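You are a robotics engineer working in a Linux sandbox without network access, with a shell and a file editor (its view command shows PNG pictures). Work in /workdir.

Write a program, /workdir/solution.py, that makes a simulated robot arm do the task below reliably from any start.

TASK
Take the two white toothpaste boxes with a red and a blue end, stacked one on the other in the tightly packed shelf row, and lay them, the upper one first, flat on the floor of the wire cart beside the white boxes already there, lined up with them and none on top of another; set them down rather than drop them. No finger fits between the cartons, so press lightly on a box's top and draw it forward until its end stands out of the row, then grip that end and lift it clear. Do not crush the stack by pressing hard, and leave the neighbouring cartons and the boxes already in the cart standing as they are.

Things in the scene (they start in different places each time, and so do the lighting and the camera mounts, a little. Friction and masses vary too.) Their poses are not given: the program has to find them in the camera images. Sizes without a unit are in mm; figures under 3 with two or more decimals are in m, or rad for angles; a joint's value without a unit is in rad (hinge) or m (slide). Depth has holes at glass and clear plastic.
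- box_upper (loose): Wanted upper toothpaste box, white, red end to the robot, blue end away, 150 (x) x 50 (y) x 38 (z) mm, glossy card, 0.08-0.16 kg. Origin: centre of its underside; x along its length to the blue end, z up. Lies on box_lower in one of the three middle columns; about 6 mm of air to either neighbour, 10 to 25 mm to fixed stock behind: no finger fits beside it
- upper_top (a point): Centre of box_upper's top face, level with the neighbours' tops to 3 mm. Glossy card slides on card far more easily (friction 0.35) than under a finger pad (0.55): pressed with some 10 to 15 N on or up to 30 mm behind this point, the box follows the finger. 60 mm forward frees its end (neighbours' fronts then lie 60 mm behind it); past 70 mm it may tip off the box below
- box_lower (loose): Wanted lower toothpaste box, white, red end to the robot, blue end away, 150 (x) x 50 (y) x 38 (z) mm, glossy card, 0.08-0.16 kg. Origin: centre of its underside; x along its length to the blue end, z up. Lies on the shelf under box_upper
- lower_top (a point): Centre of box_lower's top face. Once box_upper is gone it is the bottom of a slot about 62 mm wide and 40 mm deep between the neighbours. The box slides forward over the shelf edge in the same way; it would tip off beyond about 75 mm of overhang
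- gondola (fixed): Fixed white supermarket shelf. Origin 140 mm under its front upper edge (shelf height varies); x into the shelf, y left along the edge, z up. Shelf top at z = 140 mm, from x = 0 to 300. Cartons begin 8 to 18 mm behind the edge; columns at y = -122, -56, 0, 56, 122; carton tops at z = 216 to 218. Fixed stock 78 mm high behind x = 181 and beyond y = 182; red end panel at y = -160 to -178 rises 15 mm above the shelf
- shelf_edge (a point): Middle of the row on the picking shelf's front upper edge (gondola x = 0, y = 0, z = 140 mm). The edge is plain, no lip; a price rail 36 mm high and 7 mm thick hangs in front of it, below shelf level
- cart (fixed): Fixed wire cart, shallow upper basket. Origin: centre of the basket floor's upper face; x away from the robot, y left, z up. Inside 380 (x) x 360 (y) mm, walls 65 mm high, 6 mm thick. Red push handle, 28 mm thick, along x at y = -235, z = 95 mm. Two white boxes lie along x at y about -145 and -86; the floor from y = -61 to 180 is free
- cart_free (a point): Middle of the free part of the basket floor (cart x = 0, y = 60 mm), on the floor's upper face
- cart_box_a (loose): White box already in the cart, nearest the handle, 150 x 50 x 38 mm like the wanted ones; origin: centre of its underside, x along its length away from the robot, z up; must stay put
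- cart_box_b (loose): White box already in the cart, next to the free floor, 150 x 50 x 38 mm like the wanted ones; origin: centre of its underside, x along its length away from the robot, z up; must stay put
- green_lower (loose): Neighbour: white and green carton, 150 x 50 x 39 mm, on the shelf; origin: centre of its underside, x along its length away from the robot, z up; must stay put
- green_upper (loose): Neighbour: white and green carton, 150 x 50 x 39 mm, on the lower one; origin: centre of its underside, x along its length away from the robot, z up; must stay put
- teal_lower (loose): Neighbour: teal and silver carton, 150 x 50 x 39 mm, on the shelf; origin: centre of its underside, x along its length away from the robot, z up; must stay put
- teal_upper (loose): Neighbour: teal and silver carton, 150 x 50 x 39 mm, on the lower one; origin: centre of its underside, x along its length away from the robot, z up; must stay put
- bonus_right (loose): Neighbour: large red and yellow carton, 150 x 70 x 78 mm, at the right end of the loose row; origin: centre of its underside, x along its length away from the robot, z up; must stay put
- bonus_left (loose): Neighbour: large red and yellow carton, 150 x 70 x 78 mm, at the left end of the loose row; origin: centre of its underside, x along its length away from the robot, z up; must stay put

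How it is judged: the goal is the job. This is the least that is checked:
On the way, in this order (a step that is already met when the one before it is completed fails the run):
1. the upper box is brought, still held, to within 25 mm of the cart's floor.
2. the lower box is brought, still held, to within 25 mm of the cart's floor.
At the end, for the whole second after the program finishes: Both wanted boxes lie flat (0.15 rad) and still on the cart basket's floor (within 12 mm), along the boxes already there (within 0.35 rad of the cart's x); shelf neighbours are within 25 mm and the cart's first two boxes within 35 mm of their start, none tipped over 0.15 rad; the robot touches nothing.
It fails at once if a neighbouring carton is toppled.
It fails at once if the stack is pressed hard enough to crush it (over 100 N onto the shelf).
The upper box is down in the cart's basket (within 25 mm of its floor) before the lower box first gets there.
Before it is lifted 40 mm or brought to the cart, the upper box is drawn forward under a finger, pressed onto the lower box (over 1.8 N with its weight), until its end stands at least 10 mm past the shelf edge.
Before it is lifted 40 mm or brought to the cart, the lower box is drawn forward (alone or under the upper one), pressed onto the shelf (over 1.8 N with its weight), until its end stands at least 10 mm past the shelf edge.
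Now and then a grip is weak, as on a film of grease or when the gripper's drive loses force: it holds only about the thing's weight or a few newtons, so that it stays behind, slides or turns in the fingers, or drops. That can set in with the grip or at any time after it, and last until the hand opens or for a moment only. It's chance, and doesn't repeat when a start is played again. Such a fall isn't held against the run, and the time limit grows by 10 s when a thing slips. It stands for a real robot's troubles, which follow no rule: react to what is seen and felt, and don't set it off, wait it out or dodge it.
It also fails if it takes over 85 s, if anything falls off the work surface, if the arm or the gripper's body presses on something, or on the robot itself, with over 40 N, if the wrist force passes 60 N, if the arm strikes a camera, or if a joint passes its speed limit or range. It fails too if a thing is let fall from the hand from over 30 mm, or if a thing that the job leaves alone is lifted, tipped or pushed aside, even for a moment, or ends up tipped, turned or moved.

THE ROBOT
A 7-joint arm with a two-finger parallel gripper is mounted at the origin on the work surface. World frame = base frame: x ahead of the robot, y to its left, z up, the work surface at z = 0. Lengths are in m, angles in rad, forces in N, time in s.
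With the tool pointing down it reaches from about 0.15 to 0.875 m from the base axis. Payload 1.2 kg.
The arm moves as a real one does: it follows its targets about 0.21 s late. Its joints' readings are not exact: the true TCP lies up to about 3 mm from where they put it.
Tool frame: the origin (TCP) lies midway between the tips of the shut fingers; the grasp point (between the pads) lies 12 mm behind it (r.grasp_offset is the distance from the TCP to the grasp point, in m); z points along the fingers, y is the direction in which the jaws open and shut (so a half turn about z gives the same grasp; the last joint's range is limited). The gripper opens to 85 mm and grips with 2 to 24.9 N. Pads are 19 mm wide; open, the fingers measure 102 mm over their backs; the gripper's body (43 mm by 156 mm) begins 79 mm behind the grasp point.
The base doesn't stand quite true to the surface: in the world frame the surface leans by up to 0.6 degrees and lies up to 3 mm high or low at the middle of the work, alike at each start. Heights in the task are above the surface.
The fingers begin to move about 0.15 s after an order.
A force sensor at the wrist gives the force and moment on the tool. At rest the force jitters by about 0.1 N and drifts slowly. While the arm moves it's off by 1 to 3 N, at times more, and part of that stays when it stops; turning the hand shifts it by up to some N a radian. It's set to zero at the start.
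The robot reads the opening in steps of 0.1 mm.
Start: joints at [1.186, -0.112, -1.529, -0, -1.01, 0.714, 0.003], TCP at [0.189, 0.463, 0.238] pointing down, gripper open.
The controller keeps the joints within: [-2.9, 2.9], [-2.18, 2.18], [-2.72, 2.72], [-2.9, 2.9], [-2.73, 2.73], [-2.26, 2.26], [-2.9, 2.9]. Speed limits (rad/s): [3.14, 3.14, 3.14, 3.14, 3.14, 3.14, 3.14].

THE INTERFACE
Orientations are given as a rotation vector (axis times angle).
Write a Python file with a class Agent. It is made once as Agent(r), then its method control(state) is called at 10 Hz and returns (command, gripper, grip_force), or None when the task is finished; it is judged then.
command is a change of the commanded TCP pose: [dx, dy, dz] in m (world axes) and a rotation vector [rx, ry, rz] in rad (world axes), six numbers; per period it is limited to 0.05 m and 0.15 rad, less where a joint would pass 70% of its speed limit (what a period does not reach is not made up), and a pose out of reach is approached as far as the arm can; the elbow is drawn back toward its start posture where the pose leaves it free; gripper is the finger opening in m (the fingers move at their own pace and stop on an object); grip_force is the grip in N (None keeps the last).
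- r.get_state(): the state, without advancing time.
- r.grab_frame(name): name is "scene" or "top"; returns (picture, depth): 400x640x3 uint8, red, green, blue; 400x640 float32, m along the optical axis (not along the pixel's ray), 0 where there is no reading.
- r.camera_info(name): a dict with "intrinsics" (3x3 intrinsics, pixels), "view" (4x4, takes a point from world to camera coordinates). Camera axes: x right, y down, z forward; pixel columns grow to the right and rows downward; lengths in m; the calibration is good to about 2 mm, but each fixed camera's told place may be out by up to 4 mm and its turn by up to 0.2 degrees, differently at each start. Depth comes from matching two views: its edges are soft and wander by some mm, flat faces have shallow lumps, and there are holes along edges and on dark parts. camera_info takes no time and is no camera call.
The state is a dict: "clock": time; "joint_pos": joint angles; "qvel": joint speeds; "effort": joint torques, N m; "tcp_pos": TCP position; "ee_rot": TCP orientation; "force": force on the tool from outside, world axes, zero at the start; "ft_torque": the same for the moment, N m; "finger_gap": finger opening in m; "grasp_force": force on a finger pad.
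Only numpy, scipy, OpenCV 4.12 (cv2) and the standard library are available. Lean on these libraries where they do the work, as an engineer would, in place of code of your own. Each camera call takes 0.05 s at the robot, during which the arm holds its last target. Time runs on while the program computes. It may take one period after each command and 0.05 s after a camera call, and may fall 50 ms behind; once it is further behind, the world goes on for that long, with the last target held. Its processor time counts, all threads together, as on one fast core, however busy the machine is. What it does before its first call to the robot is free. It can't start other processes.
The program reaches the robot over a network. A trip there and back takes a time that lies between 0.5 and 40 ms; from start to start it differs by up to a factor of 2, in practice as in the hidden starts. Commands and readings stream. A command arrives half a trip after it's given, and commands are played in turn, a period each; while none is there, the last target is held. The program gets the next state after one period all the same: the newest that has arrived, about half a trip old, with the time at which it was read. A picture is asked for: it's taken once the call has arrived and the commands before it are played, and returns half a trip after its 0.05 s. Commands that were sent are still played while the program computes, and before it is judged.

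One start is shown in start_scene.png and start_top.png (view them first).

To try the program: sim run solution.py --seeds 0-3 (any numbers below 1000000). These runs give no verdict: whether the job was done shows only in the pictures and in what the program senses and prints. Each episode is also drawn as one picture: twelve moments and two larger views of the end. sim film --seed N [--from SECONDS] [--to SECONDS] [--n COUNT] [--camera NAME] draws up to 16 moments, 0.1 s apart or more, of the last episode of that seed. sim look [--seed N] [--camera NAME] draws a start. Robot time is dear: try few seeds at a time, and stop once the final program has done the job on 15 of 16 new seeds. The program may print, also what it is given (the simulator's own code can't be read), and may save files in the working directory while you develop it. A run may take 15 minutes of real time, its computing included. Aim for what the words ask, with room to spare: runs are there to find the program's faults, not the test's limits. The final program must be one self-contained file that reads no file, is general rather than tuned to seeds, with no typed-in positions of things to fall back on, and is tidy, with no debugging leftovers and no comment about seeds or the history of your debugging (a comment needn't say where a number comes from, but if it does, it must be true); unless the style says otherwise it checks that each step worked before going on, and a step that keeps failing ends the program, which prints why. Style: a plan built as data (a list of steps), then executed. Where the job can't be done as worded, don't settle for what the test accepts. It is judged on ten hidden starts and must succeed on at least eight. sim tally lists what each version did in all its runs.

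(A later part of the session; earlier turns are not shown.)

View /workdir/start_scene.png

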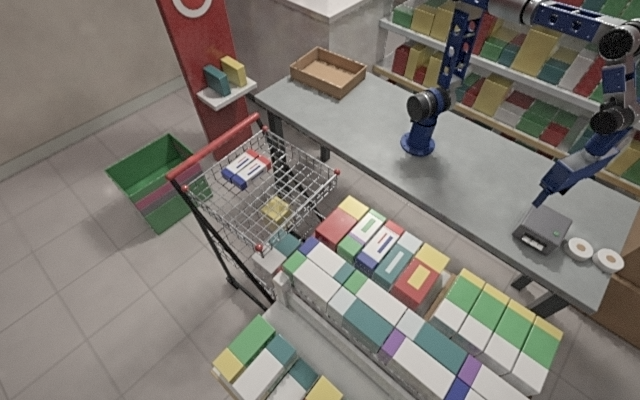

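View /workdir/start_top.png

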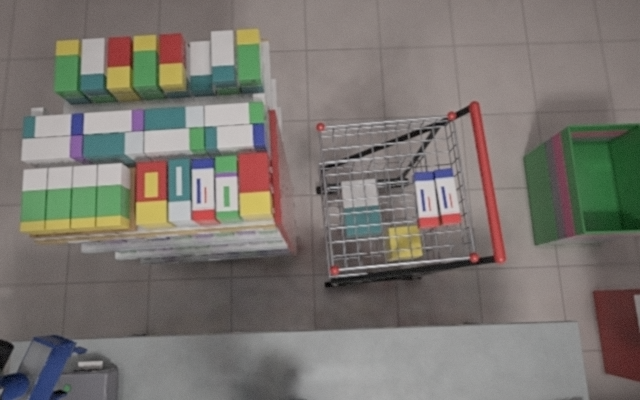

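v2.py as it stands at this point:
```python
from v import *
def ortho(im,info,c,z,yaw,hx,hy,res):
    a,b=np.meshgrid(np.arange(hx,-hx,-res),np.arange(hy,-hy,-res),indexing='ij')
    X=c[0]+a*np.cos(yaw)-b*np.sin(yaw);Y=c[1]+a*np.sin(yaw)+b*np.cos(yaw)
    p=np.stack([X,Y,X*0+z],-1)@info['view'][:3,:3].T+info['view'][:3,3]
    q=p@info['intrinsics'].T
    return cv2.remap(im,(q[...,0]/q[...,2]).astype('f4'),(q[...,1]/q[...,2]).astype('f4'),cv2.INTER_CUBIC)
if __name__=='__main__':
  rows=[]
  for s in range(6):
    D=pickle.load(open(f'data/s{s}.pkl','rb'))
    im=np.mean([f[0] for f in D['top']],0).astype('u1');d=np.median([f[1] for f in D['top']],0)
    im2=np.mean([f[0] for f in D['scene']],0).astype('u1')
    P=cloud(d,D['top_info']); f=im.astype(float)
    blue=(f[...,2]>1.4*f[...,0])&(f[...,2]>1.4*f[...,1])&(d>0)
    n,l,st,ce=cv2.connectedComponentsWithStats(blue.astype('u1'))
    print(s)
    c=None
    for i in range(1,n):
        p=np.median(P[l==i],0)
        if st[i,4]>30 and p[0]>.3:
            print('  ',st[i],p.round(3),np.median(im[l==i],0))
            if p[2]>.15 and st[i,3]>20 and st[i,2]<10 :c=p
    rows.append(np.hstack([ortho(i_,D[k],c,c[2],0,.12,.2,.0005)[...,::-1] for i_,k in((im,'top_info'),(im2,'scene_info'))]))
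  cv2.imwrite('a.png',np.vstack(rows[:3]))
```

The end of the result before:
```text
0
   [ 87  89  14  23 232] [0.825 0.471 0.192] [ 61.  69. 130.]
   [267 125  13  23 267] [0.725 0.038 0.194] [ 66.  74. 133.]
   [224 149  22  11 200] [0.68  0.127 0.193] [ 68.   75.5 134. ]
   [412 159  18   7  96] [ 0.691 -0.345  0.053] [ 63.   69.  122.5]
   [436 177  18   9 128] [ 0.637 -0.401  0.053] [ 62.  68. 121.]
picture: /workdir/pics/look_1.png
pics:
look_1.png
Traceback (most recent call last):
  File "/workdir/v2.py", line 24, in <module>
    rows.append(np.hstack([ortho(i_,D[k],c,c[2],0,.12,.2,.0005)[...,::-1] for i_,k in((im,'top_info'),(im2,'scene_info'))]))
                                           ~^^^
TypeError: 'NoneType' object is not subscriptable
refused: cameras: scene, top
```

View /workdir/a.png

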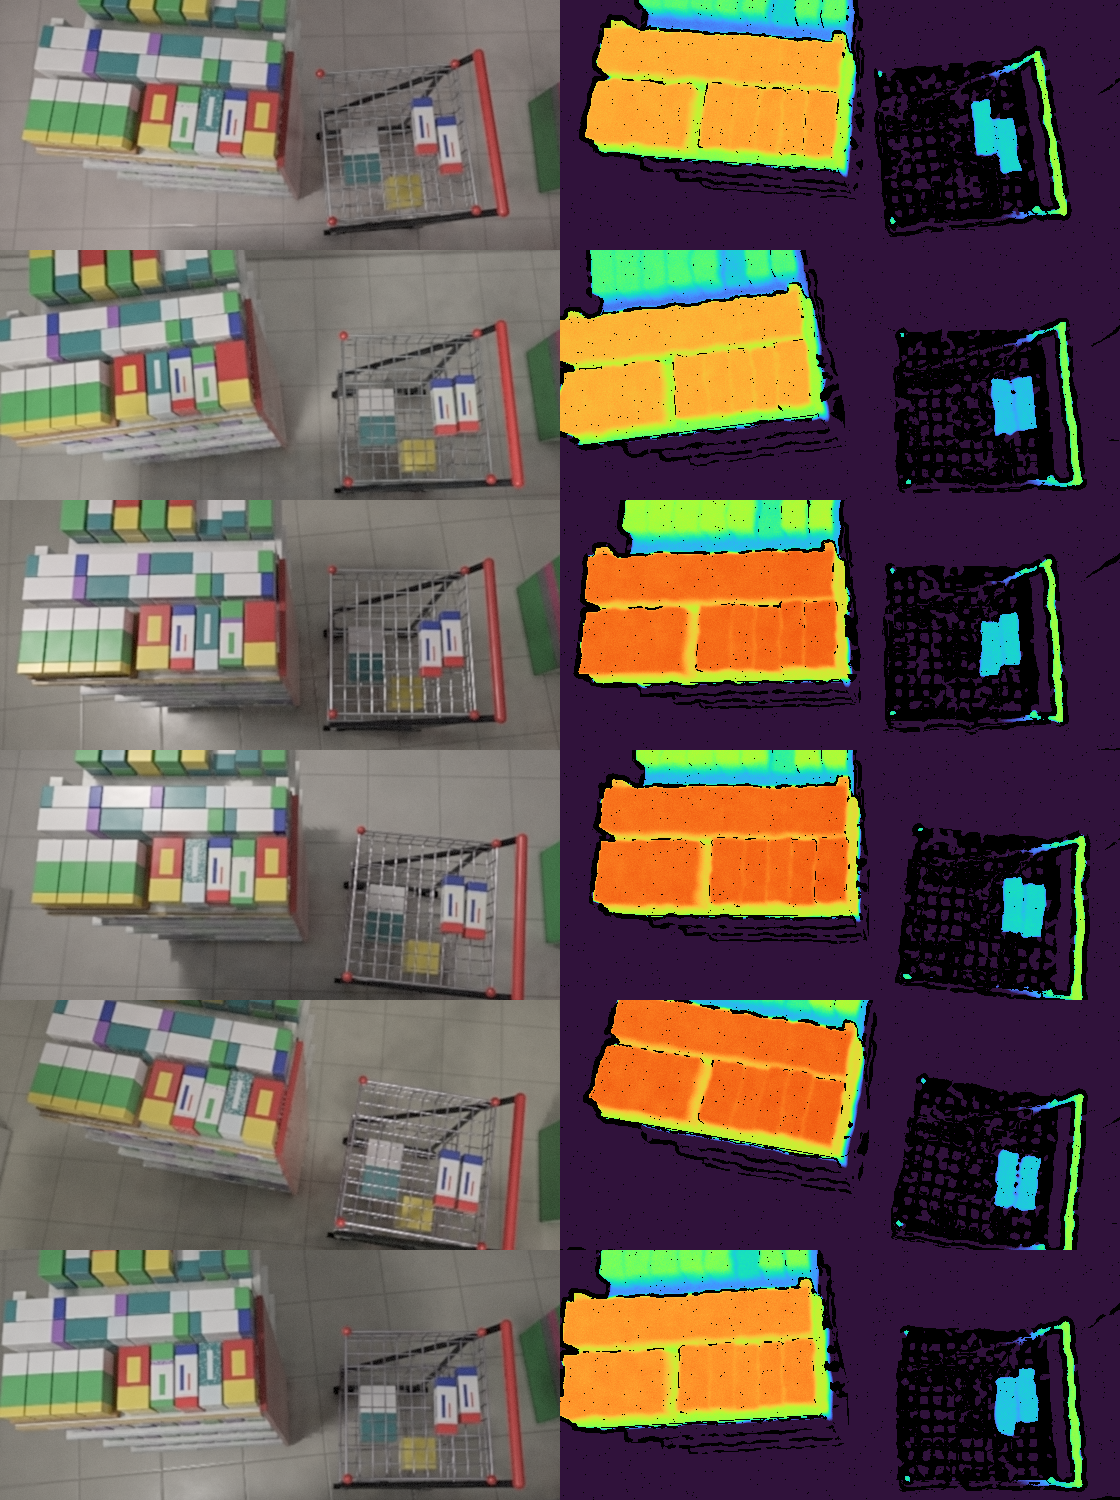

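```bash
cd /workdir; sed -i 's/if p\[2\]>.15 and st\[i,3\]>20 and st\[i,2\]<10 :c=p/if p[2]>.15 and st[i,2]>st[i,3]*1.4 :c=p-[.065,0,0]/' v2.py; python3 v2.py
```

View /workdir/a.png

```text
0
   [ 87  89  14  23 232] [0.825 0.471 0.192] [ 61.  69. 130.]
   [267 125  13  23 267] [0.725 0.038 0.194] [ 66.  74. 133.]
   [224 149  22  11 200] [0.68  0.127 0.193] [ 68.   75.5 134. ]
   [412 159  18   7  96] [ 0.691 -0.345  0.053] [ 63.   69.  122.5]
   [436 177  18   9 128] [ 0.637 -0.401  0.053] [ 62.  68. 121.]
1
   [ 47 124  12  22 248] [0.756 0.592 0.187] [ 68.  77. 140.]
   [229 124  13  23 257] [0.738 0.144 0.19 ] [ 74.  83. 145.]
   [168 157  22  12 184] [0.671 0.28  0.186] [ 72.  83. 142.]
   [431 186  41  11 270] [ 0.608 -0.406  0.041] [ 75.  82. 135.]
2
   [ 76 115  12  21 227] [0.8   0.48  0.219] [ 89.  95. 156.]
   [262 134  12  23 258] [0.708 0.044 0.223] [ 67.  74. 133.]
   [174 165  22  10 194] [0.667 0.242 0.221] [ 86.  91. 150.]
   [421 172  37  17 250] [ 0.618 -0.392  0.051] [ 58.  64. 116.]
3
   [275 120  11  23 242] [0.707 0.055 0.224] [ 85.   91.5 148. ]
   [208 147  23  10 192] [0.652 0.195 0.223] [ 91.   98.  152.5]
   [443 187  21   8 129] [ 0.607 -0.4    0.056] [ 66.  72. 123.]
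   [465 193  21   8 131] [ 0.592 -0.454  0.055] [ 68.  73. 124.]
4
   [100  61  15  22 226] [0.836 0.496 0.22 ] [ 56.  61. 112.]
   [273 112  14  24 251] [0.74  0.06  0.224] [ 66.  73. 128.]
   [186 126  20  11 180] [0.702 0.258 0.221] [ 70.  75. 127.]
   [440 210  19  10 121] [ 0.59  -0.397  0.046] [ 71.  77. 126.]
   [461 215  21   9 143] [ 0.583 -0.459  0.048] [ 68.  73. 124.]
5
   [ 54 108  12  22 240] [0.819 0.537 0.201] [ 66.  75. 137.]
   [239 120  13  25 288] [0.74  0.096 0.202] [ 64.   73.  129.5]
   [176 155  22   9 191] [0.686 0.237 0.202] [ 70.  79. 138.]
   [181 177   2  21  39] [0.619 0.252 0.205] [ 80.  83. 120.]
   [458 178  17   7 102] [ 0.597 -0.465  0.045] [ 57.   65.  120.5]
   [436 187  20   9 152] [ 0.576 -0.408  0.045] [ 56.  63. 116.]
```

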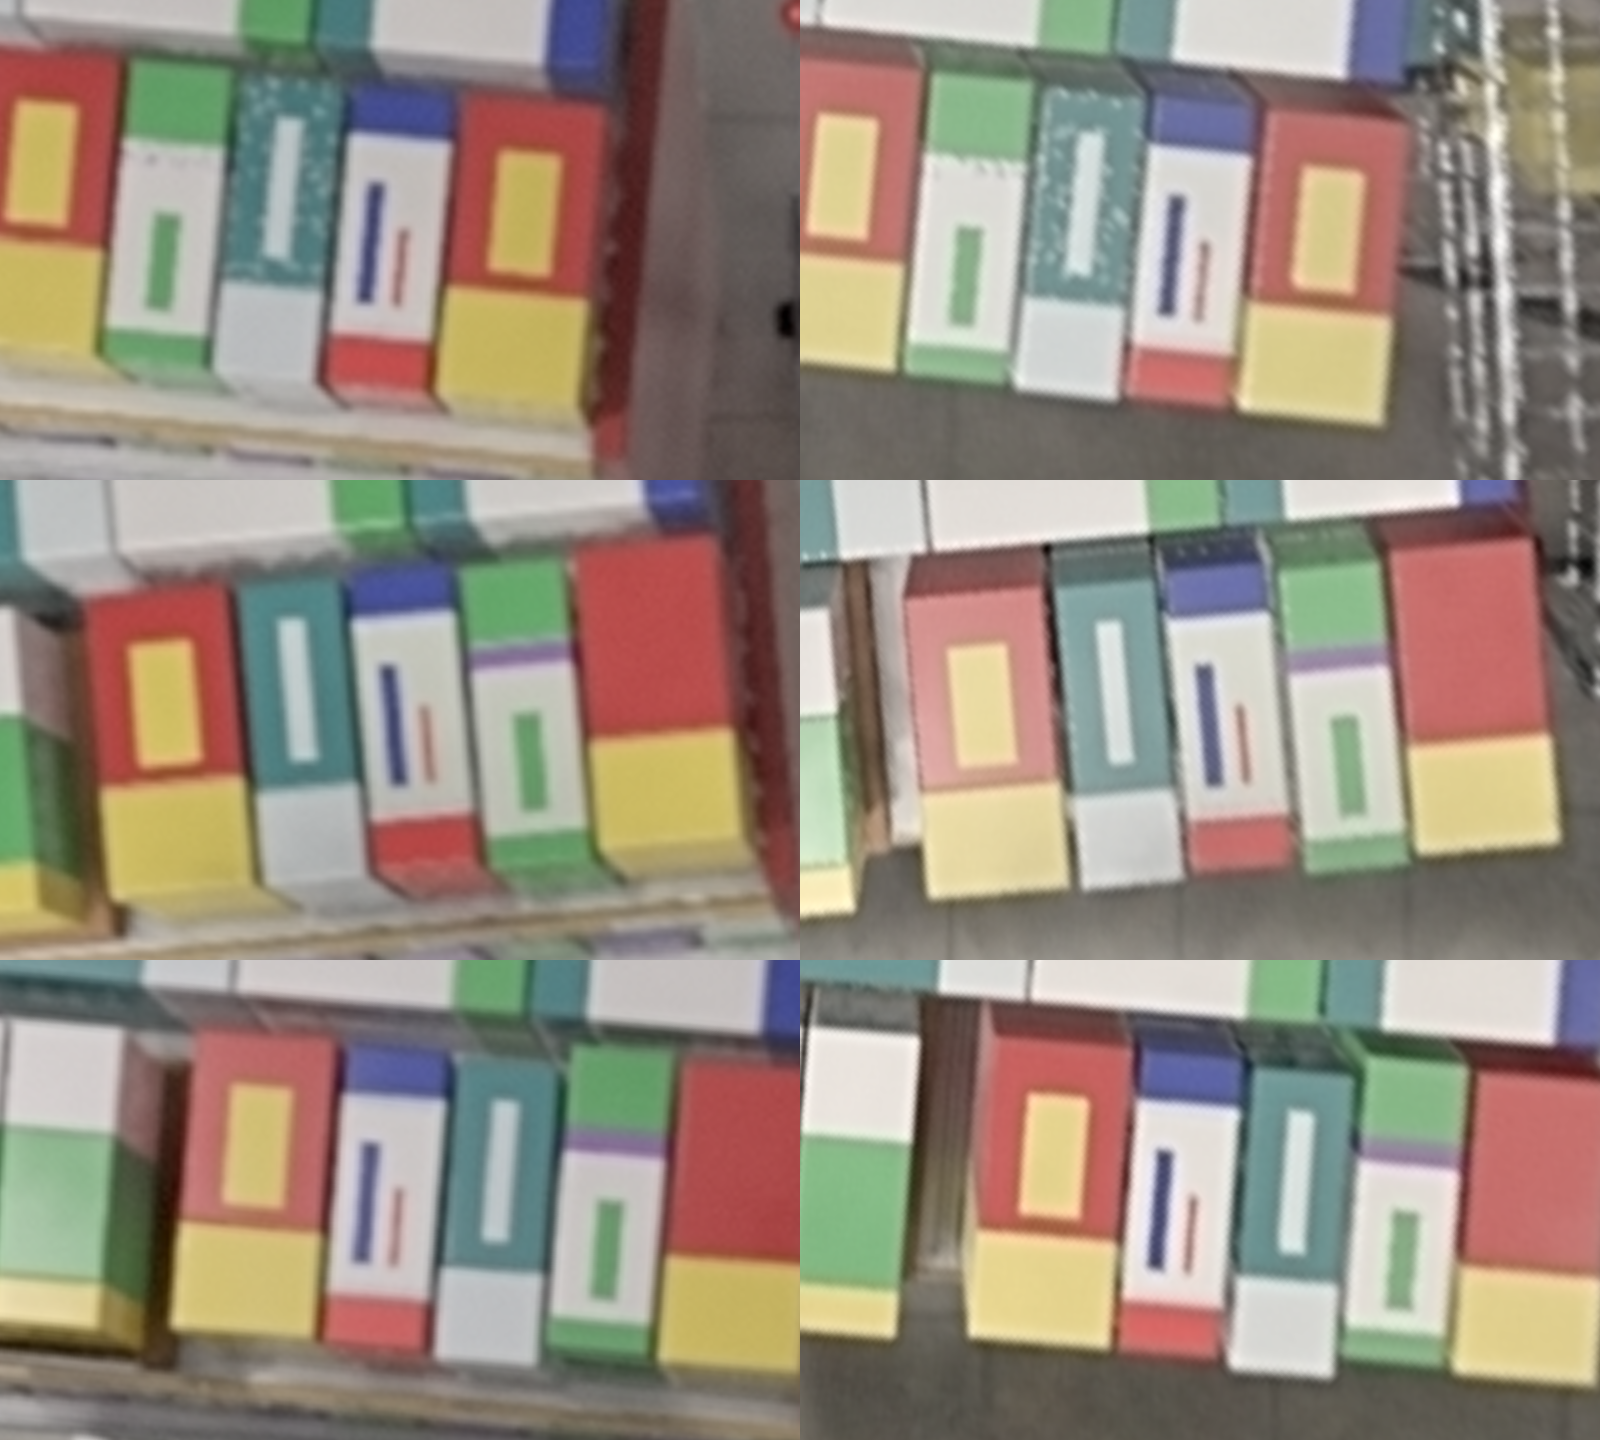

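```bash
cd /workdir; cat > v3.py <<'E'
from v2 import *
from scipy.optimize import least_squares
from scipy.special import ndtr
from scipy.ndimage import map_coordinates
def rect(a,b,r,s): return (ndtr((a-r[0])/s)-ndtr((a-r[1])/s))*(ndtr((b-r[2])/s)-ndtr((b-r[3])/s))
R=np.array([[-75,-50,-25,25],[50,75,-25,25],[-35,25,4,13],[-35,3,-10,-6]])*1e-3
a,b=[g.ravel() for g in np.meshgrid(np.arange(-.066,.0661,.0015),np.arange(-.018,.0181,.0015))]
B=np.stack([rect(a,b,r,.002) for r in R]+[a*0+1],1);Pi=np.linalg.pinv(B)
def fit(im,info,p0,z):
    def res(p):
        c,s=np.cos(p[2]),np.sin(p[2])
        q=(np.stack([p[0]+a*c-b*s,p[1]+a*s+b*c,a*0+z],1)@info['view'][:3,:3].T+info['view'][:3,3])@info['intrinsics'].T
        I=np.stack([map_coordinates(im[...,k],[q[:,1]/q[:,2],q[:,0]/q[:,2]],order=1) for k in range(3)],1)
        return (I-B@(Pi@I)).ravel()
    return least_squares(res,p0,x_scale=[.001,.001,.02],diff_step=None)
C=[(.68,.127,.193,-.08),(.671,.28,.186,.1),(.667,.242,.221,-.07),(.652,.195,.223,0),(.702,.258,.221,-.1),(.686,.237,.202,0)]
acc={'top':[],'scene':[]}
for s,c in enumerate(C):
    D=pickle.load(open(f'data/s{s}.pkl','rb'))
    for k in acc:
        im=np.mean([f[0] for f in D[k]],0);d=np.median([f[1] for f in D[k]],0);P=cloud(d,D[k+'_info'])
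        p0=[c[0]-.062*np.cos(c[3]),c[1]-.062*np.sin(c[3]),c[3]]
        z=np.median(P[(np.linalg.norm(P[...,:2]-p0[:2],axis=-1)<.02)&(P[...,2]>.1)][:,2])
        r=min((fit(im,D[k+'_info'],np.add(p0,[0,dy,0]),z) for dy in(-.005,0,.005)),key=lambda r:r.cost)
        print(s,k,r.x.round(4),round(z,4),r.fun.std().round(1))
        acc[k].append(ortho(im.astype('f4'),D[k+'_info'],r.x,z,r.x[2],.1,.04,.00025))
np.set_printoptions(linewidth=200)
o=[np.mean(acc[k],0) for k in acc]
cv2.imwrite('a.png',np.hstack(o)[...,::-1])
for m in o:
    print('y', np.arange(40,-40,-1)[8:-8]);
    for x,ch in((-15,1),(62,2),(62,0),(-62,1),(38,0)):print(x,m[(100-x)*4-20:(100-x)*4+20,::4,ch].mean(0).astype(int)[8:-8])
    for y in (8,-8,18):print(y,m[::8,(40-y)*4,1].astype(int))
E
python3 v3.py
```

View /workdir/a.png

```text
0 top [ 0.6171  0.1334 -0.1039] 0.1938 6.5
0 scene [ 0.6094  0.132  -0.0979] 0.1905 7.3
1 top [0.6077 0.2742 0.0906] 0.1899 7.3
1 scene [0.6116 0.2683 0.0861] 0.1914 7.4
2 top [ 0.6036  0.2496 -0.0876] 0.2224 5.8
2 scene [ 0.5976  0.252  -0.0883] 0.2154 8.5
3 top [0.5886 0.1933 0.0131] 0.2236 6.1
3 scene [0.5897 0.1968 0.0223] 0.2189 7.9
4 top [ 0.6385  0.2657 -0.0933] 0.2241 5.4
4 scene [ 0.6392  0.2688 -0.0877] 0.2279 6.6
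5 top [ 0.6229  0.2432 -0.0481] 0.2045 5.8
5 scene [ 0.6239  0.2426 -0.0418] 0.2098 9.0
y [ 32  31  30  29  28  27  26  25  24  23  22  21  20  19  18  17  16  15  14  13  12  11  10   9   8   7   6   5   4   3   2   1   0  -1  -2  -3  -4  -5  -6  -7  -8  -9 -10 -11 -12 -13 -14 -15 -16
 -17 -18 -19 -20 -21 -22 -23 -24 -25 -26 -27 -28 -29 -30 -31]
-15 [125 115 102  87  77  77  90 113 140 164 181 191 196 198 199 197 193 185 171 151 129 106  88  78  77  84 100 123 148 169 183 191 195 194 191 185 173 158 142 129 127 137 154 169 180 187 191 192 193
 193 193 194 195 195 195 193 187 175 158 136 113  99  95 105]
62 [113 105  95  86  79  77  81  91 104 116 126 134 139 143 145 147 148 148 149 149 149 149 150 149 149 149 150 150 150 149 149 149 149 149 150 150 150 150 150 150 150 150 150 150 150 149 149 149 149
 148 147 146 145 142 138 132 123 113 102  93  88  88  93 100]
62 [114 104  91  77  65  57  56  59  66  72  76  79  80  80  80  79  79  78  77  77  77  77  77  77  77  76  77  77  76  76  76  76  76  76  76  76  76  76  76  77  77  76  76  76  76  76  76  76  76
  76  76  76  76  76  75  73  68  63  58  55  56  61  71  84]
-62 [173 163 146 125 103  84  73  70  75  80  85  87  88  88  87  86  85  84  84  83  83  84  84  84  84  83  83  83  83  83  83  83  83  83  83  83  82  82  82  82  82  82  82  82  82  82  83  83  83
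  83  84  84  85  86  86  85  81  76  69  62  63  72  90 114]
38 [123 112  97  84  77  82 100 127 154 176 189 197 200 201 200 199 198 197 197 197 197 197 197 197 197 197 197 197 197 196 196 196 196 196 196 196 196 196 196 196 196 196 196 196 196 196 196 196 197
 197 197 198 199 199 198 195 186 174 153 129 106  90  85  90]
8 [178 177 169 150 130 117 111 108 104  99  94  90  86  81  82  84  85  85  85  84  84  83  82  81  99 139 178 191 195 196 195 194 194 195 196 196 181 143  99  77  73  74  76  76  76  77  76  77  76
  76  76  75  75  76  76  76  76  76  77  77  77  76  76  76  74  73  87 129 172 190 195 193 189 184 174 148 113  91  85  84  84  84  83  84  85  85  88  91  97 101 103 104 107 116 124 131 138 144
 144 142]
-8 [150 149 142 129 117 109 106 101  98  97  93  88  83  81  83  85  86  85  85  85  85  83  81  80  99 140 177 192 195 195 194 194 193 193 193 193 194 193 194 193 193 193 193 193 193 193 191 180 158
 138 130 130 130 129 128 127 126 128 128 127 127 128 128 127 127 128 133 152 175 188 193 192 188 183 173 147 112  90  84  83  82  81  82  82  83  85  87  91  97 103 103  99  98 100 108 122 134 140
 140 138]
18 [172 170 163 147 126 112 106 102 100  95  93  90  88  84  83  84  86  87  87  86  87  86  83  83 100 140 178 195 199 199 198 198 197 197 198 198 198 199 199 200 201 201 200 200 200 200 201 200 200
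 200 200 199 199 199 199 199 199 198 199 199 199 199 198 198 199 198 198 197 197 196 196 195 192 189 181 156 120  95  89  87  87  87  87  87  88  89  92  94 100 105 103 103 111 125 134 140 142 143
 142 141]
y [ 32  31  30  29  28  27  26  25  24  23  22  21  20  19  18  17  16  15  14  13  12  11  10   9   8   7   6   5   4   3   2   1   0  -1  -2  -3  -4  -5  -6  -7  -8  -9 -10 -11 -12 -13 -14 -15 -16
 -17 -18 -19 -20 -21 -22 -23 -24 -25 -26 -27 -28 -29 -30 -31]
-15 [152 147 138 125 112 108 118 143 175 203 221 228 228 227 226 226 226 220 204 177 142 112  94  88  89  95 111 138 170 199 218 226 227 225 222 217 206 187 162 141 137 152 176 198 212 218 220 219 218
 218 219 219 220 222 224 223 219 208 187 159 130 109 104 114]
62 [141 137 126 110  95  86  88 101 121 141 156 161 161 159 160 161 162 162 163 163 163 164 164 164 163 163 163 163 164 164 163 163 163 163 163 163 163 163 164 163 163 163 163 163 163 163 163 163 162
 162 161 159 158 156 153 147 140 131 122 113 103  95  93 100]
62 [150 142 128 108  87  73  69  76  90 105 114 115 111 106 104 104 103 103 103 102 103 103 103 102 102 102 102 102 102 102 102 102 102 102 102 102 102 102 102 102 102 102 102 101 101 101 102 102 102
 102 102 102 102 103 103 101  98  94  90  86  82  79  81  92]
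-62 [205 200 189 167 140 113  96  93 100 110 118 122 122 119 116 114 113 113 112 112 112 112 112 112 112 112 112 112 112 112 112 112 112 112 112 112 112 112 113 113 113 113 112 113 113 113 113 113 114
 114 114 115 115 117 118 118 117 115 112 110 110 113 121 135]
38 [158 151 137 120 108 108 125 155 188 214 228 232 230 227 224 223 222 222 222 221 221 221 222 222 222 222 222 221 221 221 221 221 221 221 221 221 221 221 221 221 221 221 221 221 221 221 221 221 221
 221 222 223 224 226 227 226 221 208 187 157 127 104  96 102]
8 [197 193 183 149 110  92  86  81  80  81  79  78  81  93 108 111 110 109 108 108 108 107 104  98 113 161 208 221 221 220 220 219 219 219 221 224 209 162 104  85  84  87  89  90  90  89  89  90  89
  90  89  89  88  87  89  89  90  89  88  88  89  88  88  86  85  80  91 139 193 221 223 220 214 209 202 177 137 114 110 111 112 112 112 113 115 118 121 118 108  95  93  97 100 103 103 104 104 104
 105 105]
-8 [169 168 160 127  96  86  86  83  82  83  80  78  80  93 107 110 109 109 108 108 107 106 102  97 113 161 207 221 220 219 218 218 217 217 217 217 217 217 217 218 217 217 217 217 217 218 217 202 172
 142 132 134 134 137 137 136 136 137 138 138 136 134 133 132 134 137 142 161 191 212 218 217 214 210 202 178 140 116 111 112 112 113 114 114 115 119 122 119 108  94  90  94  98 100 102 103 103 103
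 104 105]
18 [193 190 178 145 106  91  88  86  87  85  82  79  80  93 109 112 111 109 109 109 109 108 104  99 111 164 212 223 222 222 222 221 221 221 221 222 223 225 225 226 226 226 227 226 227 227 226 226 226
 227 226 226 226 226 226 226 226 226 226 226 226 225 225 225 225 225 224 223 222 222 222 221 218 214 208 180 142 119 116 116 116 116 116 118 120 123 125 122 111  98  93  97 100 101 102 102 103 104
 104 105]
[ WARN:0@1.158] global loadsave.cpp:1063 imwrite_ Unsupported depth image for selected encoder is fallbacked to CV_8U.
```

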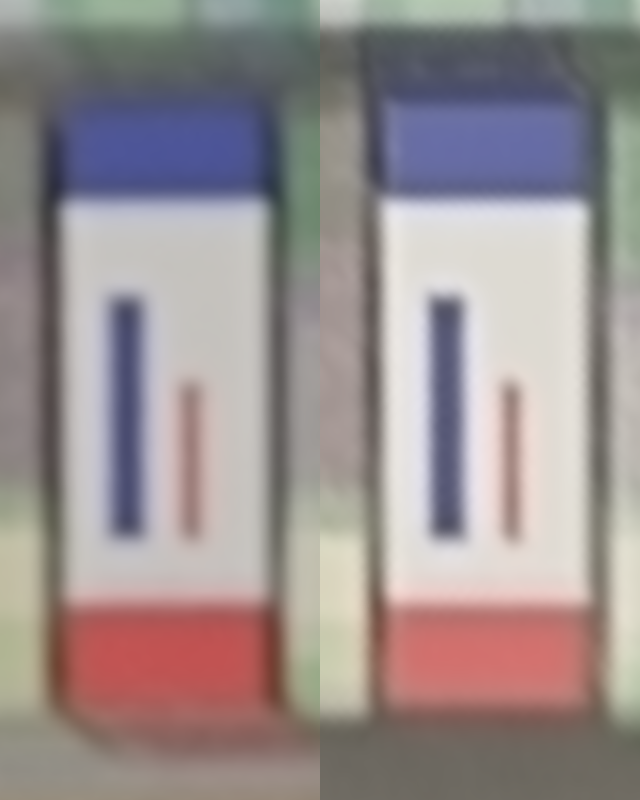

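```bash
cd /workdir; cat > ex1.py <<'E'
import numpy as np, pickle
from scipy.spatial.transform import Rotation as R
np.set_printoptions(precision=4,suppress=True,linewidth=200)
def down(yaw): return R.from_euler('z',yaw)*R.from_euler('y',np.pi)
class Agent:
    def __init__(s,r):
        s.r=r;s.g=s.run();s.log=[];s.fr={};s.gap=.085;s.f=20
    def control(s,st):
        s.st=st
        c=next(s.g,None)
        s.log.append((st,s.p.copy()))
        if c is None:
            pickle.dump((s.log,s.fr,{c:s.r.camera_info(c) for c in('top','scene')}),open('data/ex1.pkl','wb'));return None
        return c,s.gap,s.f
    def go(s,p,q=None):
        q=s.q if q is None else q
        c=np.r_[p-s.p,(q*s.q.inv()).as_rotvec()];s.p=np.array(p);s.q=q;return c
    def move(s,p,q,T,w=6):
        p0,q0=s.p.copy(),s.q;v=(q*q0.inv()).as_rotvec();n=int(T*10)
        for i in range(1,n+1):
            u=i/n;u=u*u*(3-2*u)
            yield s.go(p0+(p-p0)*u,R.from_rotvec(v*u)*q0)
        for i in range(w): yield np.zeros(6)
    def snap(s,n):
        s.fr[n]=(s.st,{c:s.r.grab_frame(c) for c in('top','scene')})
        print(n,s.st['clock'],s.st['tcp_pos']-s.p,(R.from_rotvec(s.st['ee_rot'])*s.q.inv()).as_rotvec(),s.st['joint_pos'],s.st['force'],s.st['finger_gap'])
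    def run(s):
        s.p=s.st['tcp_pos'].copy();s.q=R.from_rotvec(s.st['ee_rot'])
        yaw=-.1;q=down(yaw);ex=np.array([np.cos(yaw),np.sin(yaw),0]);c=np.array([.613,.132,.192]);Z=np.array([0,0,1.])
        s.snap('start')
        yield from s.move(s.p+.06*Z,s.q,.6,0)
        s.gap=.07
        yield from s.move(c-.1*ex+.06*Z,q,2.5,0)
        yield from s.move(c-.1*ex+.015*Z,q,.8)
        s.snap('open')
        s.gap=0
        yield from s.move(s.p,q,1.0)
        s.snap('shut')
        yield from s.move(c+.02*ex+.015*Z,q,1.2)
        s.snap('above')
        f0=s.st['force'].copy()
        for i in range(60):
            if s.st['force'][2]-f0[2]>6:break
            yield s.go(s.p-.0006*Z)
        for i in range(8): yield np.zeros(6)
        s.snap('press')
        for i in range(35):
            e=s.st['force'][2]-f0[2]-11
            yield s.go(s.p-(.002*ex if i>4 else 0)+Z*np.clip(e*1e-5,-3e-4,5e-4))
        for i in range(6): yield np.zeros(6)
        s.snap('drawn')
        yield from s.move(s.p+.03*Z,q,1)
        s.snap('up')
E
sim run ex1.py --seeds 0; cat > v4.py <<'E'
from v2 import *
np.set_printoptions(precision=2,suppress=True,linewidth=200)
log,fr,info=pickle.load(open('data/ex1.pkl','rb'))
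for st,p in log[::2]: print('%.2f'%st['clock'],p*1e3,(st['tcp_pos']-p)*1e3,st['force'],st['ft_torque'],round(st['finger_gap'],4),round(st['grasp_force'],1))
rows=[]
for n in ['open','shut','above','up']:
    st,F=fr[n];r=[]
    for c in F:
        q=info[c]['intrinsics']@(info[c]['view']@np.r_[st['tcp_pos'],1])[:3];u,v=q[:2]/q[2]
        im=cv2.resize(cv2.getRectSubPix(F[c][0],(160,100),(u,v)),None,fx=4.5,fy=4.5,interpolation=cv2.INTER_CUBIC)[...,::-1].copy()
        cv2.circle(im,(360,225),3,(0,255,255),1);r.append(im)
    rows.append(np.hstack(r))
cv2.imwrite('a.png',np.vstack(rows))
E
python3 v4.py; ls pics
```

View /workdir/a.png

```text
seed 0: ran (21.32 s, 0.05 s of it while the program computed)
  peaks (forces smoothed over 0.04 s; joint_speed as a share of its limit): {'wrist_N': 11.08, 'joint_speed': 0.18}
  printed:
    start 0.0 [0. 0. 0.] [0. 0. 0.] [ 1.189  -0.1078 -1.5338  0.0029 -1.0157  0.7127  0.0034] [0. 0. 0.] 0.084554
    open 4.6583 [0.0038 0.0021 0.0049] [-0.004  -0.0127 -0.0031] [ 0.2801 -0.026  -1.5052 -0.0074 -0.9597  0.6916  0.3826] [ 2.4856 -2.7603  0.0286] 0.069948
    shut 6.4417 [0.0037 0.0022 0.0046] [-0.004  -0.0122 -0.0031] [ 0.2802 -0.0257 -1.5054 -0.0073 -0.9597  0.6915  0.3826] [ 2.3446 -2.57   -0.0883] 0.000402
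    above 8.425 [0.0031 0.002  0.0048] [-0.0043 -0.0111 -0.003 ] [ 0.2111  0.2565 -1.2185 -0.0066 -0.8565  0.8003  0.3136] [ 2.3955 -2.77    0.1062] 0.000402
    press 13.7083 [0.0038 0.0021 0.0079] [-0.0038 -0.0132 -0.0034] [ 0.211   0.2607 -1.2566 -0.0065 -0.846   0.7662  0.314 ] [-0.1044 -3.0868  9.1663] 0.000402
    drawn 17.9917 [0.0161 0.001  0.0091] [-0.0027 -0.0438  0.0024] [ 0.2396  0.1218 -1.4073 -0.013  -0.8799  0.6906  0.337 ] [ 4.9522 -2.7143  8.233 ] 0.000402
    up 19.775 [0.0036 0.0022 0.0046] [-0.0041 -0.0121 -0.0028] [ 0.2425  0.1137 -1.364  -0.0069 -0.9103  0.7428  0.3447] [ 2.3499 -2.5808  0.0144] 0.000402
seed 0 drawn, picture: /workdir/pics/film_7_0.png
1 run
0.00 [185.36 460.75 238.26] [ 0.    0.   -4.44] [0. 0. 0.] [-0. -0. -0.] 0.0846 0.0
0.36 [185.36 460.75 263.82] [ -0.1   -0.27 -29.92] [-0.31  0.19 -0.15] [ 0.    0.01 -0.  ] 0.0846 0.0
0.56 [185.36 460.75 289.37] [  1.63   1.05 -40.81] [-0.69  1.13 -1.31] [-0.   -0.   -0.01] 0.0846 0.0
0.76 [186.89 459.27 293.62] [  1.74   3.91 -17.27] [-2.03 -1.16  1.19] [-0.    0.01 -0.01] 0.0846 0.0
0.96 [198.4  448.09 292.16] [-9.16 14.37  2.67] [-0.73 -0.44  0.23] [ 0.    0.01 -0.  ] 0.0844 0.0
1.16 [219.49 427.6  289.47] [-24.74  30.26   8.38] [ 0.23  0.34 -0.29] [0.01 0.01 0.  ] 0.0706 0.0
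1.36 [248.13 399.78 285.82] [-38.43  44.45  11.76] [-0.02  2.23 -1.19] [0.01 0.01 0.01] 0.0699 0.0
1.56 [282.32 366.56 281.46] [-49.4   54.6   12.37] [-0.76  0.86  0.4 ] [-0.    0.    0.01] 0.0699 0.0
1.76 [320.04 329.92 276.65] [-56.79  62.15  13.43] [ 0.24  0.73 -1.22] [-0.01 -0.01 -0.  ] 0.0699 0.0
1.96 [359.27 291.81 271.66] [-60.83  66.38  14.02] [ 2.67 -2.03 -0.29] [-0.02 -0.02  0.01] 0.0699 0.0
2.16 [397.99 254.19 266.72] [-61.91  66.9   14.06] [ 0.17 -0.38 -0.95] [-0.02 -0.05  0.01] 0.0699 0.0
2.36 [434.2  219.02 262.11] [-59.75  63.89  14.99] [ 1.   -0.56 -0.34] [-0.04 -0.04  0.01] 0.0699 0.0
2.56 [465.87 188.25 258.07] [-54.64  55.75  11.16] [ 1.74 -1.43  0.9 ] [-0.05 -0.06  0.02] 0.0699 0.0
2.76 [490.99 163.85 254.87] [-44.72  45.17   9.82] [ 3.89  0.1  -1.75] [-0.08 -0.08  0.02] 0.0699 0.0
2.96 [507.54 147.78 252.76] [-32.07  32.14   8.16] [ 1.94 -2.09  0.88] [-0.09 -0.08  0.02] 0.0699 0.0
3.16 [513.5  141.98 252.  ] [-15.3   16.81   6.44] [ 1.89 -2.69 -0.77] [-0.09 -0.08  0.03] 0.0699 0.0
3.36 [513.5  141.98 244.97] [-1.63  5.82 12.12] [ 2.49 -3.5  -0.41] [-0.1  -0.07  0.03] 0.0699 0.0
3.56 [513.5  141.98 229.5 ] [ 2.69  2.92 25.75] [ 2.39 -3.29 -0.37] [-0.1  -0.05  0.03] 0.0699 0.0
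3.76 [513.5  141.98 214.03] [ 4.61  2.93 32.9 ] [ 2.73 -2.85  0.6 ] [-0.1  -0.06  0.03] 0.0699 0.0
3.96 [513.5  141.98 207.  ] [ 4.02  2.49 23.  ] [ 2.21 -2.03 -0.34] [-0.1  -0.07  0.03] 0.0699 0.0
4.16 [513.5  141.98 207.  ] [3.64 2.16 9.97] [ 2.59 -4.06 -0.42] [-0.1  -0.08  0.02] 0.0699 0.0
4.36 [513.5  141.98 207.  ] [3.76 2.09 5.65] [ 2.44 -2.6  -0.36] [-0.1  -0.07  0.03] 0.0699 0.0
4.56 [513.5  141.98 207.  ] [3.81 2.07 4.96] [ 2.63 -2.43 -0.16] [-0.11 -0.07  0.02] 0.0699 0.0
4.94 [513.5  141.98 207.  ] [3.74 2.08 4.77] [ 2.53 -2.65  0.08] [-0.1  -0.07  0.03] 0.0699 0.0
5.14 [513.5  141.98 207.  ] [3.72 2.1  4.75] [ 2.37 -2.66 -0.14] [-0.09 -0.07  0.03] 0.061 0.0
5.34 [513.5  141.98 207.  ] [3.73 2.1  4.75] [ 2.43 -2.77  0.12] [-0.1  -0.07  0.03] 0.0355 0.0
5.54 [513.5  141.98 207.  ] [3.72 2.09 4.6 ] [ 2.45 -2.79 -0.12] [-0.09 -0.07  0.03] 0.0095 0.0
5.74 [513.5  141.98 207.  ] [3.72 2.1  4.59] [ 2.59 -2.67  0.1 ] [-0.1  -0.07  0.03] 0.0004 0.0
5.94 [513.5  141.98 207.  ] [3.71 2.15 4.58] [ 2.48 -2.62 -0.09] [-0.1  -0.08  0.03] 0.0004 0.0
6.14 [513.5  141.98 207.  ] [3.71 2.16 4.58] [ 2.42 -2.65  0.04] [-0.1  -0.08  0.03] 0.0004 0.0
6.34 [513.5  141.98 207.  ] [3.71 2.15 4.58] [ 2.49 -2.71 -0.08] [-0.1  -0.08  0.03] 0.0004 0.0
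6.72 [522.34 141.1  207.  ] [-5.13  3.04  4.58] [ 2.61 -2.74  0.11] [-0.11 -0.06  0.03] 0.0004 0.0
6.92 [544.46 138.88 207.  ] [-26.16   4.66   1.96] [ 1.46 -2.39  0.35] [-0.1  -0.04  0.03] 0.0004 0.0
7.12 [573.2  135.99 207.  ] [-40.76   7.51   3.05] [ 1.69 -2.18  1.07] [-0.08 -0.06  0.02] 0.0004 0.0
7.33 [601.94 133.11 207.  ] [-45.32   9.62   4.35] [ 3.3  -1.8   0.13] [-0.08 -0.06  0.03] 0.0004 0.0
7.53 [624.06 130.89 207.  ] [-38.58   6.77   4.35] [ 2.57 -1.86 -0.2 ] [-0.1  -0.08  0.04] 0.0004 0.0
7.72 [632.9 130.  207. ] [-20.72   2.96   4.09] [ 1.65 -1.9  -0.66] [-0.1  -0.07  0.03] 0.0004 0.0
7.92 [632.9 130.  207. ] [-2.48  1.71  4.17] [ 2.35 -1.38  1.14] [-0.1  -0.08  0.03] 0.0004 0.0
8.12 [632.9 130.  207. ] [2.16 1.83 4.59] [ 2.29 -2.55  0.17] [-0.1  -0.08  0.03] 0.0004 0.0
8.32 [632.9 130.  207. ] [2.96 1.99 4.81] [ 2.39 -3.17  0.2 ] [-0.1  -0.07  0.03] 0.0004 0.0
8.71 [632.9 130.  205.8] [3.51 2.12 5.9 ] [ 2.41 -2.87  0.19] [-0.1  -0.06  0.03] 0.0004 0.0
8.91 [632.9 130.  204.6] [3.92 2.21 7.05] [ 2.29 -2.88  0.17] [-0.1  -0.06  0.03] 0.0004 0.0
9.11 [632.9 130.  203.4] [4.58 2.35 8.21] [ 2.06 -2.84  0.12] [-0.1  -0.07  0.02] 0.0004 0.0
9.31 [632.9 130.  202.2] [4.99 2.44 8.81] [ 2.37 -3.08 -0.  ] [-0.1  -0.06  0.03] 0.0004 0.0
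9.51 [632.9 130.  201. ] [4.12 2.26 7.44] [ 2.24 -2.54 -0.14] [-0.1  -0.08  0.04] 0.0004 0.0
9.71 [632.9 130.  199.8] [3.81 2.2  6.88] [ 2.37 -2.75 -0.15] [-0.1  -0.07  0.03] 0.0004 0.0
9.91 [632.9 130.  198.6] [3.72 2.21 6.77] [ 2.27 -2.63 -0.07] [-0.11 -0.07  0.03] 0.0004 0.0
10.11 [632.9 130.  197.4] [3.69 2.21 6.74] [ 2.41 -2.78  0.12] [-0.11 -0.06  0.04] 0.0004 0.0
10.31 [632.9 130.  196.2] [3.68 2.21 6.73] [ 2.44 -3.02 -0.  ] [-0.1  -0.07  0.03] 0.0004 0.0
10.51 [632.9 130.  195. ] [3.69 2.2  6.72] [ 2.54 -2.79  0.25] [-0.09 -0.07  0.03] 0.0004 0.0
10.71 [632.9 130.  193.8] [3.68 2.21 6.73] [ 2.55 -2.86  0.26] [-0.1  -0.07  0.03] 0.0004 0.0
10.91 [632.9 130.  192.6] [3.67 2.21 6.71] [ 2.85 -2.8   0.16] [-0.1  -0.07  0.03] 0.0004 0.0
11.11 [632.9 130.  191.4] [3.69 2.18 6.72] [ 2.33 -2.85 -0.07] [-0.09 -0.06  0.02] 0.0004 0.0
11.31 [632.9 130.  190.2] [3.7  2.08 6.71] [ 2.21 -2.9   0.02] [-0.1  -0.07  0.03] 0.0004 0.0
11.51 [632.9 130.  189. ] [3.71 2.08 6.72] [ 2.43 -2.68 -0.36] [-0.1  -0.07  0.03] 0.0004 0.0
11.71 [632.9 130.  187.8] [3.71 2.09 6.72] [ 2.29 -2.72  0.29] [-0.1  -0.08  0.03] 0.0004 0.0
11.91 [632.9 130.  186.6] [3.71 2.08 6.73] [ 2.64 -2.76  0.34] [-0.11 -0.08  0.03] 0.0004 0.0
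12.11 [632.9 130.  185.4] [3.71 2.08 6.74] [ 2.62 -2.79  0.01] [-0.09 -0.07  0.03] 0.0004 0.0
12.31 [632.9 130.  184.2] [3.71 2.08 6.71] [ 2.42 -2.64  0.12] [-0.1  -0.06  0.03] 0.0004 0.0
12.51 [632.9 130.  183. ] [3.71 2.08 6.72] [ 2.4  -2.13 -0.09] [-0.09 -0.08  0.03] 0.0004 0.0
12.71 [632.9 130.  181.8] [3.72 2.08 7.38] [ 1.93 -2.76  2.71] [-0.13  0.05  0.02] 0.0004 1.3
12.91 [632.9 130.  181.2] [3.75 2.08 7.89] [ 0.75 -2.95  6.41] [-0.19  0.29  0.03] 0.0004 3.2
13.11 [632.9 130.  181.2] [3.76 2.09 7.84] [ 0.18 -2.92  8.51] [-0.22  0.42  0.02] 0.0004 4.2
13.31 [632.9 130.  181.2] [3.74 2.09 7.84] [-0.   -2.99  8.98] [-0.22  0.46  0.02] 0.0004 4.4
13.51 [632.9 130.  181.2] [3.76 2.09 7.86] [-0.09 -3.02  9.07] [-0.22  0.47  0.03] 0.0004 4.5
13.71 [632.9  130.   181.18] [3.75 2.09 7.87] [-0.1  -3.09  9.17] [-0.23  0.47  0.02] 0.0004 4.5
14.09 [632.9  130.   181.14] [3.76 2.09 7.91] [-0.18 -3.09  9.  ] [-0.23  0.47  0.01] 0.0004 4.5
14.29 [632.9 130.  181.1] [3.75 2.1  7.94] [-0.15 -2.88  9.04] [-0.23  0.47  0.01] 0.0004 4.5
14.49 [628.92 130.4  181.06] [7.73 1.69 7.98] [-0.18 -3.    9.11] [-0.23  0.48  0.02] 0.0004 4.5
14.69 [624.94 130.8  181.05] [11.71  1.28  7.96] [ 0.25 -2.97 10.56] [-0.21  0.38  0.02] 0.0004 5.2
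14.89 [620.96 131.2  181.02] [15.64  0.91  8.08] [ 2.62 -3.33  9.19] [-0.23 -0.1   0.02] 0.0004 4.5
15.09 [616.98 131.6  180.97] [19.56  0.52  8.2 ] [ 3.95 -2.62  7.96] [-0.17 -0.38  0.02] 0.0004 3.8
15.29 [613.   132.   180.89] [21.88  0.19  8.33] [ 4.55 -2.34  7.3 ] [-0.16 -0.5   0.04] 0.0004 3.7
15.49 [609.02 132.4  180.82] [22.06  0.03  8.39] [ 4.54 -2.81  7.74] [-0.14 -0.51  0.04] 0.0004 3.7
15.69 [605.04 132.8  180.75] [22.14 -0.03  8.49] [ 5.15 -3.06  7.2 ] [-0.15 -0.52  0.04] 0.0004 3.7
15.89 [601.06 133.2  180.68] [22.21 -0.03  8.56] [ 5.22 -2.78  7.48] [-0.16 -0.52  0.03] 0.0004 3.8
16.09 [597.08 133.6  180.62] [22.3   0.01  8.65] [ 5.28 -2.63  7.95] [-0.16 -0.52  0.04] 0.0004 3.8
16.29 [593.1  134.   180.55] [22.38  0.05  8.71] [ 5.16 -3.29  7.91] [-0.16 -0.53  0.04] 0.0004 3.9
16.49 [589.12 134.4  180.49] [22.46  0.08  8.78] [ 5.03 -2.74  7.98] [-0.17 -0.54  0.03] 0.0004 3.9
16.69 [585.14 134.8  180.42] [22.53  0.11  8.87] [ 4.39 -2.33  7.96] [-0.17 -0.53  0.04] 0.0004 3.9
16.89 [581.16 135.19 180.36] [22.62  0.16  8.94] [ 5.65 -3.05  8.18] [-0.16 -0.55  0.04] 0.0004 4.0
17.09 [577.18 135.59 180.3 ] [22.69  0.2   9.  ] [ 5.22 -3.02  8.71] [-0.16 -0.55  0.05] 0.0004 4.0
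17.29 [573.2  135.99 180.25] [22.75  0.23  9.06] [ 4.77 -2.98  8.21] [-0.17 -0.55  0.03] 0.0004 4.0
17.49 [573.2  135.99 180.25] [18.84  0.69  9.07] [ 5.17 -2.79  7.79] [-0.17 -0.56  0.04] 0.0004 4.1
17.69 [573.2  135.99 180.25] [16.49  0.94  9.08] [ 4.71 -2.85  7.97] [-0.18 -0.55  0.03] 0.0004 4.1
17.89 [573.2  135.99 180.25] [16.11  0.99  9.08] [ 4.88 -2.58  8.23] [-0.16 -0.56  0.03] 0.0004 4.1
18.27 [573.2  135.99 183.37] [16.05  1.    5.96] [ 4.86 -2.78  8.12] [-0.16 -0.55  0.04] 0.0004 4.1
18.48 [573.2  135.99 190.81] [15.75  0.99 -1.48] [ 5.04 -2.65  7.63] [-0.13 -0.54  0.03] 0.0004 3.9
18.68 [573.2  135.99 199.69] [ 10.55   1.01 -10.34] [ 5.17 -2.59  4.78] [-0.12 -0.44  0.04] 0.0004 2.4
18.88 [573.2  135.99 207.13] [  1.1    0.5  -14.89] [ 2.25 -1.61 -0.54] [-0.11 -0.07  0.04] 0.0004 0.0
19.07 [573.2  135.99 210.25] [ 3.08  1.74 -5.86] [ 1.74 -2.94 -0.69] [-0.11 -0.08  0.03] 0.0004 0.0
19.27 [573.2  135.99 210.25] [3.34 2.09 1.85] [ 1.77 -2.62 -0.  ] [-0.09 -0.07  0.03] 0.0004 0.0
19.48 [573.2  135.99 210.25] [3.51 2.15 4.16] [ 2.23 -2.73 -0.3 ] [-0.1  -0.08  0.03] 0.0004 0.0
19.68 [573.2  135.99 210.25] [3.56 2.19 4.49] [ 2.43 -2.63 -0.17] [-0.1  -0.07  0.03] 0.0004 0.0
film_7_0.png
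look_1.png
```

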